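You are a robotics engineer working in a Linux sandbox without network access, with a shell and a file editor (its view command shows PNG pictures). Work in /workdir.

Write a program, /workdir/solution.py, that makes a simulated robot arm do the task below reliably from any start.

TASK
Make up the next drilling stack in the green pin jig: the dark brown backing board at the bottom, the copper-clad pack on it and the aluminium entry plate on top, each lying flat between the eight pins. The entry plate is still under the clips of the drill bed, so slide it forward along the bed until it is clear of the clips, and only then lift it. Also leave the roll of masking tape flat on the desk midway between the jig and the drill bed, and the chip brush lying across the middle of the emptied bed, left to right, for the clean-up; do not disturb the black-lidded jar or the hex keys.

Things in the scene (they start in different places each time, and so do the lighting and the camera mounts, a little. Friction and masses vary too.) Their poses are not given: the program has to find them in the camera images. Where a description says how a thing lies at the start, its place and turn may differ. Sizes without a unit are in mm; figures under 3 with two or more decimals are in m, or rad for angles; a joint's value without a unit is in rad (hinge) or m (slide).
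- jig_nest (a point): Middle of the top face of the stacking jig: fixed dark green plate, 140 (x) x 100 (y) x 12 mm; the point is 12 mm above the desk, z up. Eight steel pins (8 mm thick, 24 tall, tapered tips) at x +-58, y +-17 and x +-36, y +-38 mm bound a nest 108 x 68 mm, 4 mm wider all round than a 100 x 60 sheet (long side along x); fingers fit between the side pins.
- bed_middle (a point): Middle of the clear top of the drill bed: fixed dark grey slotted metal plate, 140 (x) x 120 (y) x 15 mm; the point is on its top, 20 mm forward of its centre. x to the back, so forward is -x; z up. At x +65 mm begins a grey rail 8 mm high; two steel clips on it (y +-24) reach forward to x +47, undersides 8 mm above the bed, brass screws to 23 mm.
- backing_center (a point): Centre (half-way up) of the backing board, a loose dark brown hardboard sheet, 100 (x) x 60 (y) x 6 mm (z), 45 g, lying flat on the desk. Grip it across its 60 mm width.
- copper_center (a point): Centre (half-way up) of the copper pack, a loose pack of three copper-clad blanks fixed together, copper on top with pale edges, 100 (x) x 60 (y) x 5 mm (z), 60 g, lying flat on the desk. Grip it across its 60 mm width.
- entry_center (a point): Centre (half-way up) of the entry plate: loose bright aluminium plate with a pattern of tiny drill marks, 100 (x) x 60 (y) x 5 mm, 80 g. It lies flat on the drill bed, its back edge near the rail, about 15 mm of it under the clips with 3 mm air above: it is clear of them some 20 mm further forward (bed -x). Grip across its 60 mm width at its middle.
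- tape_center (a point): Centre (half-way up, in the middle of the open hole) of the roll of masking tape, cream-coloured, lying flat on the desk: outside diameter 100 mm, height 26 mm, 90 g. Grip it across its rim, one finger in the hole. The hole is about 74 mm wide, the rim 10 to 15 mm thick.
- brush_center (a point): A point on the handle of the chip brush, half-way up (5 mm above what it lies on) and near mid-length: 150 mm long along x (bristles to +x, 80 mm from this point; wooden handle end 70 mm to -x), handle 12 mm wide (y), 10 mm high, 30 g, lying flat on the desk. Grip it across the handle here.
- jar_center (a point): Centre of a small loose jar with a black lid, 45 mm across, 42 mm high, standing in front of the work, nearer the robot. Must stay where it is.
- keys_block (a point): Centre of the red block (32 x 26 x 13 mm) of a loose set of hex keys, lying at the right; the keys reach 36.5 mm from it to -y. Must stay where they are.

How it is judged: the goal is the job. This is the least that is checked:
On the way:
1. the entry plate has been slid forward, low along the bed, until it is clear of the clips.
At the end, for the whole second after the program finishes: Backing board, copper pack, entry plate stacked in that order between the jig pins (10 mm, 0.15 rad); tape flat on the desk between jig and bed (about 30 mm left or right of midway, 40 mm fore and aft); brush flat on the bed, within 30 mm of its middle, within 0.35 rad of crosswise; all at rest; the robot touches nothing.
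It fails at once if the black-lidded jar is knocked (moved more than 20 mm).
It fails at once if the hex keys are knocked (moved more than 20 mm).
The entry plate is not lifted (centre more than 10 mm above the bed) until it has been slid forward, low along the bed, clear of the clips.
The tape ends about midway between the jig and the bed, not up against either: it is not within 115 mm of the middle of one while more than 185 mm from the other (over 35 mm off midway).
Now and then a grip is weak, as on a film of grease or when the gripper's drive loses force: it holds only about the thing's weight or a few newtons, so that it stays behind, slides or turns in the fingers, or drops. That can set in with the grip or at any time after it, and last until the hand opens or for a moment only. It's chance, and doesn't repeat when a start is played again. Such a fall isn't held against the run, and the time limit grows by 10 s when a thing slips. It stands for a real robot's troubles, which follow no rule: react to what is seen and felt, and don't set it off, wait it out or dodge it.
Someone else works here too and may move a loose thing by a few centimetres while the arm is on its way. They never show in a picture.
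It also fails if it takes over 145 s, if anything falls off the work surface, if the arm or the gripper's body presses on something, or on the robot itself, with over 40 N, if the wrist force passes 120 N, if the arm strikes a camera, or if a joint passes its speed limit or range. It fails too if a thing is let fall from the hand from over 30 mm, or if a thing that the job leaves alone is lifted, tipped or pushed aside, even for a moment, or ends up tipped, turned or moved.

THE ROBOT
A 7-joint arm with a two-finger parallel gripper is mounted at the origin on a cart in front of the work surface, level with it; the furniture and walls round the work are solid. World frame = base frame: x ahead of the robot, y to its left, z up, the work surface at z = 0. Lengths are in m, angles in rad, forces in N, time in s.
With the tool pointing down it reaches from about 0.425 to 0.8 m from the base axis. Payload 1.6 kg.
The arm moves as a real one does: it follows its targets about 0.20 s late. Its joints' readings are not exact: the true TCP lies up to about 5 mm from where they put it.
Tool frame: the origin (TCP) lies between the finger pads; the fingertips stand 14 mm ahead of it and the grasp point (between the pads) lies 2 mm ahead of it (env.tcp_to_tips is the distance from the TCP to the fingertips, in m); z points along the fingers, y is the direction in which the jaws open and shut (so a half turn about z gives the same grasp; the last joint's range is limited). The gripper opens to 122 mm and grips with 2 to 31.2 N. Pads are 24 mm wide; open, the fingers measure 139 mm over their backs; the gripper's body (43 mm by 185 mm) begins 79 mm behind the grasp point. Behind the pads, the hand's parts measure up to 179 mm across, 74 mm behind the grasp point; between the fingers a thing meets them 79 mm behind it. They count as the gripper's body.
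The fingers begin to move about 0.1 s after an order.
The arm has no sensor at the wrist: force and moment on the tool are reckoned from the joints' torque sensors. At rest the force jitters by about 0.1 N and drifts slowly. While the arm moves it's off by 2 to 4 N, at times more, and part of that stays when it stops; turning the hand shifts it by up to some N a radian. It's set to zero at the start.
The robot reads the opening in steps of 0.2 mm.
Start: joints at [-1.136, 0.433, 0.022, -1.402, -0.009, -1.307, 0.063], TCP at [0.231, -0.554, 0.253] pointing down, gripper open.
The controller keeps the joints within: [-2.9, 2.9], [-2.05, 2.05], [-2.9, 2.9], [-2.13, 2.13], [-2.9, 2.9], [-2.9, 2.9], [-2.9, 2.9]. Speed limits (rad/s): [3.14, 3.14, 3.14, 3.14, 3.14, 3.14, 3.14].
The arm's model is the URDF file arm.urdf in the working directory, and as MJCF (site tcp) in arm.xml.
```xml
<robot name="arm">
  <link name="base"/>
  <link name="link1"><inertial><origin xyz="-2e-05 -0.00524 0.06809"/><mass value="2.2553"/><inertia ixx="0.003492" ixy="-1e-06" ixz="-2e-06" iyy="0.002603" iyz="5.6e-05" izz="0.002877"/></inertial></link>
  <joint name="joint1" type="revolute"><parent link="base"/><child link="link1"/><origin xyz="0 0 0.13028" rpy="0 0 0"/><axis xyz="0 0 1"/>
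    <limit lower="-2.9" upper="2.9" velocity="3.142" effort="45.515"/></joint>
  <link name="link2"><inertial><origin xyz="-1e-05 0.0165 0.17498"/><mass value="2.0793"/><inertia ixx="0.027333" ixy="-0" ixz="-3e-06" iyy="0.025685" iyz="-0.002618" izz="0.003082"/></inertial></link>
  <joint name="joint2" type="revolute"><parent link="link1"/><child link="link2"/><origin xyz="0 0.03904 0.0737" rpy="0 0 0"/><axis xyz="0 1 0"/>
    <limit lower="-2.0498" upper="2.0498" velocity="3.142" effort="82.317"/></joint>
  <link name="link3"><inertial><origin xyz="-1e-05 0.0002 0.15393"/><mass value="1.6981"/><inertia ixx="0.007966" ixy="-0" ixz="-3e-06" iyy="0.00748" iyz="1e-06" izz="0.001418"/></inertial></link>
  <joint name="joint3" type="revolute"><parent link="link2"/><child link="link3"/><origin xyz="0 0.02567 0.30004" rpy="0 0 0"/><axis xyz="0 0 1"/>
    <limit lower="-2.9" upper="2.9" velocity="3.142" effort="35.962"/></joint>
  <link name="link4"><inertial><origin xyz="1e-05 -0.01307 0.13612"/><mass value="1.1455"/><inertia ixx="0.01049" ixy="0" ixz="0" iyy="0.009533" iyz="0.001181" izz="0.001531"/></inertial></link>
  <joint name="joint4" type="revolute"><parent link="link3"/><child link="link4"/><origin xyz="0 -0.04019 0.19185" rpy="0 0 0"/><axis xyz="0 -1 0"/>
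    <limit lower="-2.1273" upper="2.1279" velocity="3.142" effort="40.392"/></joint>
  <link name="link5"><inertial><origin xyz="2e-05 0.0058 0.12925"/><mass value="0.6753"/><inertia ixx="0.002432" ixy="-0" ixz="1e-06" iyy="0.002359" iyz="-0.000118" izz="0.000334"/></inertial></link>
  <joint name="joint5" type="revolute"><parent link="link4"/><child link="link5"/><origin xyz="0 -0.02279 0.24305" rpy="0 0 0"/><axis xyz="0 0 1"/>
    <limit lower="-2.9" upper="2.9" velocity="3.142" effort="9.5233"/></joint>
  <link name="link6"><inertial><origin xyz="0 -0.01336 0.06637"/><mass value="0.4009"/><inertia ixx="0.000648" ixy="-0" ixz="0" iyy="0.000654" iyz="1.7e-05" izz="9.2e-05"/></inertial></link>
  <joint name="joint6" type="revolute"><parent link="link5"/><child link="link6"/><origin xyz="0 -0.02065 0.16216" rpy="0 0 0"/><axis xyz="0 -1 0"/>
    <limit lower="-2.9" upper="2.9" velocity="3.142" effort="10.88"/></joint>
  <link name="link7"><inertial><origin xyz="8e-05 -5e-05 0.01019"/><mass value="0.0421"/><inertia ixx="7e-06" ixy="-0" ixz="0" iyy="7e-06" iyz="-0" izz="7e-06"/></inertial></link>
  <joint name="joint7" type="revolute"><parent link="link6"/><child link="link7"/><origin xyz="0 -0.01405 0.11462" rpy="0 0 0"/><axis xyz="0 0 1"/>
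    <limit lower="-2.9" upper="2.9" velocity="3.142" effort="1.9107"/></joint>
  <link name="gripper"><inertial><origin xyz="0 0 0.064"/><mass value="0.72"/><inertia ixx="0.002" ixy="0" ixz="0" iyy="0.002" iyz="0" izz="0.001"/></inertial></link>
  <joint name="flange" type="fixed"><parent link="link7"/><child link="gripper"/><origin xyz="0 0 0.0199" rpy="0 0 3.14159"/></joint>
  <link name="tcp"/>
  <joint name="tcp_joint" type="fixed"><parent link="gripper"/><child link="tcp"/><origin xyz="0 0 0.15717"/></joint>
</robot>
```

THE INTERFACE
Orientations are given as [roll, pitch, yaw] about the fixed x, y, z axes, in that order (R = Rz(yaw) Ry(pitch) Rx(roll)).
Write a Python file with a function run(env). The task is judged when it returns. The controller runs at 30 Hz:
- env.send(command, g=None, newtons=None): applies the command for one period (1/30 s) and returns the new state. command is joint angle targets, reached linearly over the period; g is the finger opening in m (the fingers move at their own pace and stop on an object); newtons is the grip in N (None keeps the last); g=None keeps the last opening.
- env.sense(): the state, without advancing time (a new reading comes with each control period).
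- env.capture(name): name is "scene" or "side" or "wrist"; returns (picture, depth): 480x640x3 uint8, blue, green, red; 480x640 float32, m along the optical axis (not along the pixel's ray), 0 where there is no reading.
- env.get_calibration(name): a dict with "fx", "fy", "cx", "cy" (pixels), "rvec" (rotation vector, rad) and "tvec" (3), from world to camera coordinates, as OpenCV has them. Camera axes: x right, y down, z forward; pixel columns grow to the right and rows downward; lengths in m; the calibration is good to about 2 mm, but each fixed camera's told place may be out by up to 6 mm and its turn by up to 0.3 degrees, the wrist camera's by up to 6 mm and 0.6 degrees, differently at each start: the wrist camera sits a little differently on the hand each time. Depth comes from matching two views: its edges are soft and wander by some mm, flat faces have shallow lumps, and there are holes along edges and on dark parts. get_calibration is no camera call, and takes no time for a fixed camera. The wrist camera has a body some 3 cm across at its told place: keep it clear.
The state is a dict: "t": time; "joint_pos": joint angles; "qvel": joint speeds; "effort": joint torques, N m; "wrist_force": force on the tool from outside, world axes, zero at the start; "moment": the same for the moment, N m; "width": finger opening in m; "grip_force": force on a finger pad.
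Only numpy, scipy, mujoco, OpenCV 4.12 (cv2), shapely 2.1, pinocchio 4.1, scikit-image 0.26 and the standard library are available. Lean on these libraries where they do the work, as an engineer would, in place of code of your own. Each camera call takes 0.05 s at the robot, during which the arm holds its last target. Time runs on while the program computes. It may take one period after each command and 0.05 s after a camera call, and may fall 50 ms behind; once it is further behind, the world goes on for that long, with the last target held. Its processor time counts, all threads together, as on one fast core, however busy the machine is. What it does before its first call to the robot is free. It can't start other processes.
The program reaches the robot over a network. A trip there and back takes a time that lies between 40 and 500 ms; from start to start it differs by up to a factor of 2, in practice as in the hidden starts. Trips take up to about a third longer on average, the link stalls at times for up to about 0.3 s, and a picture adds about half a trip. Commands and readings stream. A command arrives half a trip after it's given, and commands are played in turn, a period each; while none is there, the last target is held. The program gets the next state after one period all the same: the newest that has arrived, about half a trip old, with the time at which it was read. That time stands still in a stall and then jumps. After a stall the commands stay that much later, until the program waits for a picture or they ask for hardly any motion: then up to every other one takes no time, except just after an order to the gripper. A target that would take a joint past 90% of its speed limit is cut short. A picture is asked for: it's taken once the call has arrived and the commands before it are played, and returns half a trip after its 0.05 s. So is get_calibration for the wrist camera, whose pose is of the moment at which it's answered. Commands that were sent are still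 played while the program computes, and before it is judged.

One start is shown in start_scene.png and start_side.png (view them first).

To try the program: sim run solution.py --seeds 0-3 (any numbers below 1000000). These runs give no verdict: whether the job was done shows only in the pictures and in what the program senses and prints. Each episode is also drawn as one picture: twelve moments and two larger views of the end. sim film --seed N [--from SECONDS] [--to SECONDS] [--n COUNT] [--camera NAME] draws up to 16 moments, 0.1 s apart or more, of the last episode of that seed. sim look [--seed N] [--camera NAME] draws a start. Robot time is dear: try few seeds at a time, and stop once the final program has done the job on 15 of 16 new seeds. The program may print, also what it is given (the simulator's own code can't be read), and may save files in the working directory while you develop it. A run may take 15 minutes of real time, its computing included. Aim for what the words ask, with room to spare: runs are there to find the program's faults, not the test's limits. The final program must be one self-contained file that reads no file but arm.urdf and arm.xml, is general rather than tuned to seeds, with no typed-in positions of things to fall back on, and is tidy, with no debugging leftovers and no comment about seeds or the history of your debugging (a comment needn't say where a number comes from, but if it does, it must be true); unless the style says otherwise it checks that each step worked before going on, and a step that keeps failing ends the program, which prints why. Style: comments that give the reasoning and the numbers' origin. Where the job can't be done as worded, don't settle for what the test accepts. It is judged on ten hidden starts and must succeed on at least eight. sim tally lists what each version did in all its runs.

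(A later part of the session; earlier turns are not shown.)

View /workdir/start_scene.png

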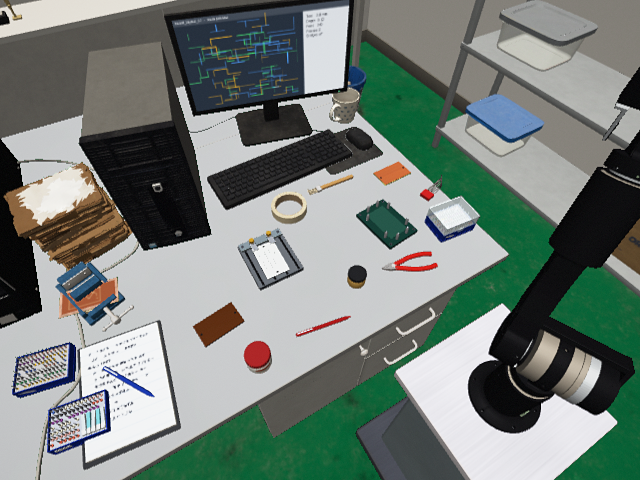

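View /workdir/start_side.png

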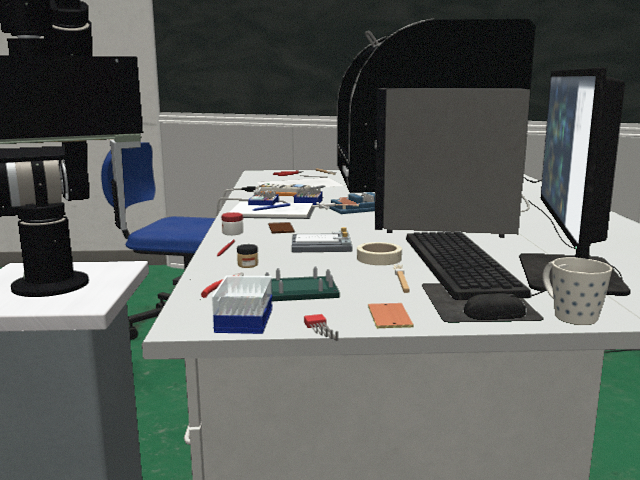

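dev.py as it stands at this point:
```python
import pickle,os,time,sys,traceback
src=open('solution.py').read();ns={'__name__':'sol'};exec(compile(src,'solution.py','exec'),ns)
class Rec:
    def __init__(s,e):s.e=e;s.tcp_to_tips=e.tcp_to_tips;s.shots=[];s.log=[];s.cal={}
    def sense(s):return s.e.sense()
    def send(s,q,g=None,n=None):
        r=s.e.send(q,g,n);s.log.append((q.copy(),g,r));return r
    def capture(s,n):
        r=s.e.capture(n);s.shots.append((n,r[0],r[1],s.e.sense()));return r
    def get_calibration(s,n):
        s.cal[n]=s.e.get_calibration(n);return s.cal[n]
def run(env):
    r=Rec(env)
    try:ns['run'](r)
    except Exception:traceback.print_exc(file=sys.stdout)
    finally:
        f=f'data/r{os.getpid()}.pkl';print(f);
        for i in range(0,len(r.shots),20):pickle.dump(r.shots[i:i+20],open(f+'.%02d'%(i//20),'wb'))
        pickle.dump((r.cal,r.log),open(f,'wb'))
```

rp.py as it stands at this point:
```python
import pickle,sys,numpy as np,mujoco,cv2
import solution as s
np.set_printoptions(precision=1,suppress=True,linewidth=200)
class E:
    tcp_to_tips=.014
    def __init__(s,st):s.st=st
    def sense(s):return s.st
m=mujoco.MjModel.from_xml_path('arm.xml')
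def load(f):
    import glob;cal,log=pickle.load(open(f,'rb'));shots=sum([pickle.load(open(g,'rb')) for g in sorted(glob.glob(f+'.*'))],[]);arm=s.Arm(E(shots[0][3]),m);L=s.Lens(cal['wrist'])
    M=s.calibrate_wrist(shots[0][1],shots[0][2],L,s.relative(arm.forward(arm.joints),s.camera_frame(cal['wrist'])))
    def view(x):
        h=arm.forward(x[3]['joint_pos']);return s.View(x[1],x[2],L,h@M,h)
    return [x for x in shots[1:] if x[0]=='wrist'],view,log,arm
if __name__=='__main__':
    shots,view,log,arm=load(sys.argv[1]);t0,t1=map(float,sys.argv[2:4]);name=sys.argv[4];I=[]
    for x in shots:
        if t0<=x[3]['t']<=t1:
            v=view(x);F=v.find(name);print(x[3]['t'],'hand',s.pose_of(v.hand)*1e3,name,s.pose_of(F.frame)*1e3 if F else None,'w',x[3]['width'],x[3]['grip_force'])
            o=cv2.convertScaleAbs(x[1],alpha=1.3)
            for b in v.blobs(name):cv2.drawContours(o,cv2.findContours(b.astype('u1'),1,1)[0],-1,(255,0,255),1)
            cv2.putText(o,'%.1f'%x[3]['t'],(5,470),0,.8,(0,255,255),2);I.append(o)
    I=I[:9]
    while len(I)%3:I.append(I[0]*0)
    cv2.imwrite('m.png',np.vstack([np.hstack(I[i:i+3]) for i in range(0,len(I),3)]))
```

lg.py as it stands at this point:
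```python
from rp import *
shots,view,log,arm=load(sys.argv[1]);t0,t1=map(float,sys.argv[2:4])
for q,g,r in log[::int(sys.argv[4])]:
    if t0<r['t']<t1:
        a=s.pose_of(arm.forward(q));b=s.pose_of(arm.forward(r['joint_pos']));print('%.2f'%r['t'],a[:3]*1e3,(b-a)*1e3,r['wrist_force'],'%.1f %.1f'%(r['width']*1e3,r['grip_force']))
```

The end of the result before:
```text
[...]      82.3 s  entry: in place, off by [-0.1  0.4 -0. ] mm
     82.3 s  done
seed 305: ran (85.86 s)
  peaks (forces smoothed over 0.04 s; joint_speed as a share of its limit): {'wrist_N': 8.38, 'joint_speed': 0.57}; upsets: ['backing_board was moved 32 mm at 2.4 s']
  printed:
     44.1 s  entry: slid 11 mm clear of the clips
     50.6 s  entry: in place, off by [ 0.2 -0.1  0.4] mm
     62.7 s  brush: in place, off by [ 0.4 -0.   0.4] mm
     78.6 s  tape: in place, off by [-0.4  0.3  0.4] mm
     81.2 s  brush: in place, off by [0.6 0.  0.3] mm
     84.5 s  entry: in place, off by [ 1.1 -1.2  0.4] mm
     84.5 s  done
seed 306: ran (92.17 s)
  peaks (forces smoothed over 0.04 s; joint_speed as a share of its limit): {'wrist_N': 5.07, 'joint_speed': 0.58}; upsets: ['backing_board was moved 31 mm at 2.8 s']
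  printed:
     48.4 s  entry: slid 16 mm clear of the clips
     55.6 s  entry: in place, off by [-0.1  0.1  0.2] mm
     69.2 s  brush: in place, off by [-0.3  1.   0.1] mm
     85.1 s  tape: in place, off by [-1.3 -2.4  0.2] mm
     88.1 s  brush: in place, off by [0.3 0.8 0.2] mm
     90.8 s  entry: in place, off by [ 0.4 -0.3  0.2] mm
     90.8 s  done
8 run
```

```bash
cd /workdir; rm data/r1[67]*; sim run dev.py --seeds 300-301 | grep -v "in place"
```

```text
seed 300: ran (106.82 s, 0.17 s of it while the program computed)
  peaks (forces smoothed over 0.04 s; joint_speed as a share of its limit): {'wrist_N': 26.52, 'joint_speed': 0.58}; upsets: ['backing_board was moved 15 mm at 2.6 s']
  printed:
     46.8 s  entry: it was not seen to come clear of the clips; looking again
     55.3 s  entry: it was not seen to come clear of the clips; looking again
     63.4 s  entry: slid 8 mm clear of the clips
    105.4 s  done
    data/r3024.pkl
seed 301: ran (112.5 s, 0.15 s of it while the program computed)
  peaks (forces smoothed over 0.04 s; joint_speed as a share of its limit): {'wrist_N': 6.39, 'joint_speed': 0.58}; upsets: ['backing_board was moved 23 mm at 5.9 s']
  printed:
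     29.5 s  copper: it slipped out of the fingers; looking again
     52.6 s  entry: it slipped out of the fingers; looking again
     69.8 s  searching for the brush
     79.2 s  searching for the brush
     88.5 s  searching for the brush
     97.3 s  searching for the brush
    106.0 s  searching for the brush
    Stopped: the brush cannot be seen clearly
    data/r3023.pkl
seed 300 drawn, picture: /workdir/pics/film_80_300.png
seed 301 drawn, picture: /workdir/pics/film_80_301.png
2 run
```

```bash
cd /workdir; python rp.py data/r3024.pkl 41 64 entry; cp m.png m2.png; python lg.py data/r3024.pkl 43.8 46.9 3; python lg.py data/r3024.pkl 52 55.4 4; python rp.py data/r3023.pkl 69 80 brush; cat > d5.py <<'E'
from rp import *
shots,view,log,arm=load('data/r3023.pkl')
for x in shots:
    if 69<x[3]['t']<80:
        v=view(x)
        for b in v.blobs('brush'):
            pl,p=v.top_face(b);bx,a,w=s.bounding_box(v.on_plane(pl,b));print(s.pose_of(pl)*1e3,round(a*1e3,1),round(w*1e3,1),np.percentile(v.hue[b],[2,50,98]),np.percentile(v.sat[b],[2,50,98])*100)
E
python d5.py
```

View /workdir/m.png

View /workdir/m2.png

```text
43.9 hand [515.8 -53.   16.8 -39.7   0.1  11.1] entry [515.3 -54.2  20.4 -36.5  -0.1  -0.3] w 0.086013 2.9269493876199704
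46.7833 hand [489.  -53.3  16.7 -37.3  -5.6   9. ] entry [515.3 -54.   20.5 -32.5   0.4  -1.6] w 0.060021000000000005 6.8292208291677525
49.675 hand [507.4 -53.1  76.  -37.1   0.6  12. ] entry [514.9 -54.   20.5 -31.8   1.3   0.2] w 0.121923 0.0
52.1667 hand [515.2 -53.7  16.8 -31.9   0.8  10.8] entry [515.1 -54.2  20.4 -32.   -0.1  -0.7] w 0.086013 2.891574324812609
55.3 hand [494.9 -56.   16.7 -14.6  17.5   7.4] entry [494.8 -55.8  20.6  -4.6   1.8  -1.8] w 0.059679 28.158874713735713
58.1333 hand [506.9 -53.2  75.9 -31.1   1.2  11.9] entry [494.6 -56.   20.5  -4.9   0.7  -2.3] w 0.121923 0.0
61.0083 hand [495.1 -55.6  16.8  -7.2  -0.6  11.8] entry [494.9 -56.1  20.5  -4.1  -0.5  -0.8] w 0.086013 2.914322153737885
63.4417 hand [491.5 -60.8  16.8 -14.2 -16.5   9. ] entry [491.1 -60.6  20.6  -2.2  -2.8  -0. ] w 0.059679 23.603110894473502
43.94 [515.3 -53.9  16.1] [ 0.5  0.5  1.2 -2.6 -0.7 -0.8] [-0.3 -0.3  6. ] 86.0 2.9
44.03 [515.3 -53.9  16.1] [ 0.5  0.5  1.2 -2.6 -0.7 -0.8] [-0.2 -0.3  6.1] 86.0 2.9
44.13 [515.3 -53.9  16.1] [ 0.6 -0.4  1.2 -0.6 -1.  -2.7] [-0.3 -1.2  5.6] 81.7 2.2
44.24 [515.3 -53.9  16.1] [ 0.8 -1.6  1.1 -2.1 -1.9 -2.7] [-0.4 -1.1  4.8] 63.3 2.5
44.34 [515.3 -53.9  16.1] [ 0.9 -1.2  1.2 -0.8 -2.  -2.2] [-0.4  0.1  6.4] 59.7 21.3
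44.44 [515.3 -53.9  16.3] [ 0.9 -1.2  0.9 -0.8 -1.9 -2.7] [-0.1 -0.7  5.8] 59.7 20.9
44.53 [515.3 -53.9  17.1] [ 0.9 -1.2  0.2 -0.8 -1.9 -2.7] [ 0.1 -0.5  6. ] 59.7 21.0
44.63 [515.3 -53.9  17.1] [ 0.9 -1.2  0.2 -0.8 -2.  -2.6] [ 0.  -0.4  5.9] 59.7 21.0
44.74 [515.3 -53.9  17.1] [ 0.9 -1.2  0.2 -0.8 -1.9 -2.6] [ 0.1 -0.6  5.8] 59.7 21.0
44.82 [514.  -53.8  17.1] [ 2.3 -1.3  0.1 -0.8 -1.9 -2.6] [ 0.3 -0.5  5.8] 59.7 21.0
44.82 [509.6 -53.5  17.3] [ 6.7 -1.5 -0.  -0.8 -1.9 -2.6] [ 0.3 -0.5  5.8] 59.7 21.0
45.04 [502.7 -53.   17.5] [13.6 -1.9 -0.3 -0.7 -1.8 -2.5] [ 0.1 -0.4  5.5] 59.9 7.6
45.13 [495.  -52.5  17.7] [21.3 -2.4 -0.5 -0.6 -2.3 -2.6] [ 0.3 -0.6  6.8] 59.9 7.3
45.23 [488.7 -52.1  17.9] [27.5 -2.8 -0.8 -0.7 -4.7 -2.7] [ 0.3 -0.7 12.7] 60.0 8.7
45.33 [485.4 -51.9  18. ] [29.  -3.  -0.9 -0.1 -9.7 -3. ] [ 1.7 -0.1 13.4] 60.0 7.6
45.44 [484.8 -51.9  18.1] [22.6 -2.8 -0.9 -0.2 -8.5 -3. ] [ 2.3 -0.1 13. ] 60.0 7.0
45.54 [484.8 -51.9  18.1] [15.5 -2.4 -1.  -0.1 -7.4 -2.9] [ 3.3  0.6 11.7] 60.0 6.7
45.64 [484.8 -51.9  18.1] [ 9.7 -2.1 -1.  -0.  -6.5 -2.8] [ 2.7 -0.1 11.9] 60.0 6.6
45.73 [484.8 -51.9  18.1] [ 6.5 -1.9 -1.   0.  -6.2 -2.8] [ 1.9 -0.3 12.6] 60.0 6.6
45.83 [484.8 -51.9  18.1] [ 5.1 -1.8 -1.   0.  -6.3 -2.8] [ 2.   0.6 12.8] 60.0 6.6
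45.94 [484.8 -51.9  18.1] [ 4.4 -1.8 -1.   0.1 -6.4 -2.8] [ 2.3 -0.1 12.6] 60.0 6.7
46.03 [484.8 -51.9  18.1] [ 4.3 -1.8 -1.   0.1 -6.4 -2.8] [ 1.7  0.  12.5] 60.0 6.7
46.04 [484.8 -51.9  18.1] [ 4.3 -1.8 -1.   0.1 -6.4 -2.8] [ 1.7 -0.  12.5] 60.0 6.7
46.04 [484.8 -51.9  18.1] [ 4.3 -1.8 -1.   0.1 -6.4 -2.8] [ 1.7 -0.  12.5] 60.0 6.7
46.34 [487.7 -53.1  17.4] [ 1.3 -0.5 -0.3  0.  -2.1 -0.9] [ 1.8  0.1 12.8] 60.0 6.8
46.44 [489.1 -53.6  17.1] [-0.1  0.  -0.   0.  -0.   0. ] [ 1.8  0.2 12.8] 60.0 6.8
46.53 [489.1 -53.6  17.1] [-0.1  0.   0.   0.  -0.  -0. ] [ 1.7  0.2 12.7] 60.0 6.8
46.88 [489.1 -53.6  17.1] [-0.1  0.  -0.  -0.2 -0.1 -0.1] [ 1.4  0.1 13.1] 60.0 6.8
52.26 [514.9 -54.   16.2] [ 0.3 -0.1  1.1 -0.1 -0.  -1.3] [-0.6 -1.7  7. ] 86.0 2.8
52.39 [514.9 -54.   16.2] [ 0.3 -0.7  1.1  0.4  0.  -2.7] [ 0.5 -2.   4.6] 81.7 1.6
52.53 [514.9 -54.   16.2] [ 0.3 -3.3  1.1 -3.7 -1.1 -1.8] [1.1 1.3 7.3] 59.7 21.6
52.66 [514.9 -54.   16.2] [ 0.4 -3.3  1.1 -2.9 -0.9 -3.3] [ 1.7 -1.2  6.4] 59.7 21.3
52.79 [514.9 -54.   17.1] [ 0.3 -3.3  0.1 -3.  -1.1 -1.9] [1.9 0.7 6.8] 59.7 21.0
52.93 [514.9 -54.   17.1] [ 0.3 -3.3  0.1 -2.8 -1.1 -2. ] [1.8 0.6 6.7] 59.7 20.9
53.06 [514.3 -54.   17.2] [ 1.  -3.4  0.1 -2.8 -1.1 -2. ] [1.9 0.7 6.7] 59.7 20.9
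53.20 [509.2 -53.6  17.3] [ 6.  -3.7 -0.1 -2.8 -1.1 -2. ] [1.7 0.6 6.8] 59.7 20.9
53.33 [499.8 -53.   17.6] [15.4 -4.3 -0.5 -2.7 -2.8 -2.9] [ 1.8 -0.1 11.7] 59.7 23.0
53.45 [490.3 -52.4  18. ] [ 24.8  -4.9  -0.7  -2.8 -11.9  -3.2] [ 4.2 -0.1 10.8] 59.7 22.8
53.60 [486.2 -52.2  18.1] [ 20.4  -4.9  -1.1   0.6 -11.4  -4.1] [-0.6  1.3 44. ] 59.7 37.9
53.73 [496.  -54.2  17.7] [ 1.5 -2.7 -0.6 -3.2 -3.5 -0.8] [ 5.1 -1.   5. ] 59.7 18.9
53.87 [509.1 -57.   17.2] [-15.2   0.8  -0.1  -1.1   6.   -0.3] [ 2.9 -1.1 20.6] 59.7 29.4
53.98 [510.2 -57.2  17.2] [-16.2   1.1  -0.1  -0.8  12.7   0.9] [ 1.4 -0.8  4.8] 59.7 20.1
54.12 [510.2 -57.2  17.2] [-16.2   1.   -0.1  -0.7  26.9   0.5] [-9.9  1.7 20.6] 59.7 27.4
54.27 [510.2 -57.2  17.2] [-15.3   0.9  -0.1  21.7  30.   -0.9] [-11.6   0.7  23.3] 59.7 28.0
54.32 [510.2 -57.2  17.2] [-15.3   0.9  -0.   21.7  30.6  -1. ] [-12.1   0.3  22.9] 59.7 27.8
54.32 [510.2 -57.2  17.2] [-15.3   0.9  -0.   21.7  30.6  -1. ] [-12.1   0.3  22.9] 59.7 27.8
54.65 [510.2 -57.2  17.2] [-15.3   0.9  -0.1  21.7  31.4  -0.8] [-12.5   0.8  23.7] 59.7 28.2
54.80 [510.2 -57.2  17.2] [-15.3   0.9  -0.1  21.7  31.4  -0.8] [-12.6   0.8  23.5] 59.7 28.2
54.92 [510.2 -57.2  17.2] [-15.2   0.9  -0.   21.7  31.4  -0.8] [-12.4   0.7  23.3] 59.7 28.2
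55.07 [510.2 -57.2  17.2] [-15.3   0.9  -0.1  21.7  31.4  -0.8] [-12.6   0.7  23.3] 59.7 28.2
55.37 [510.2 -57.2  17.2] [-15.3   0.9  -0.1  21.7  31.4  -0.8] [-12.7   0.5  23.3] 59.7 28.2
69.825 hand [  616.6     2.3    84.1 -1376.7     2.4    -5. ] brush None w 0.121923 0.0
72.05 hand [  616.5     2.1   219.1 -1377.2     2.4    -5.6] brush None w 0.121923 0.0
79.2167 hand [  615.9     2.8    86.2 -1373.3     2.9    -5. ] brush None w 0.121923 0.0
[ 622.7  -54.    10.1   -2.2 -106.5   41.7] 15.2 9.7 [30.4 32.  34. ] [19.9 22.8 26.7]
[549.5 -47.7  38.    1.5 -35.3 -84.1] 13.8 12.6 [34.3 37.4 38.4] [26.5 42.1 44.1]
[544.9  -0.4  38.   -0.   41.1  -2.2] 12.1 12.0 [34.9 37.6 38.4] [27.2 42.4 44.5]
[622.8 -53.7  10.   -0.2   9.2 -41.8] 15.3 9.7 [30.4 32.  33.5] [20.  23.  26.8]
[549.6 -47.8  38.   -0.   -7.3   8.5] 13.1 13.0 [33.9 37.5 38.4] [24.5 42.  44. ]
[544.9  -0.3  38.1   0.    5.    9.5] 12.8 11.4 [34.7 37.6 38.4] [28.2 42.1 44.1]
```

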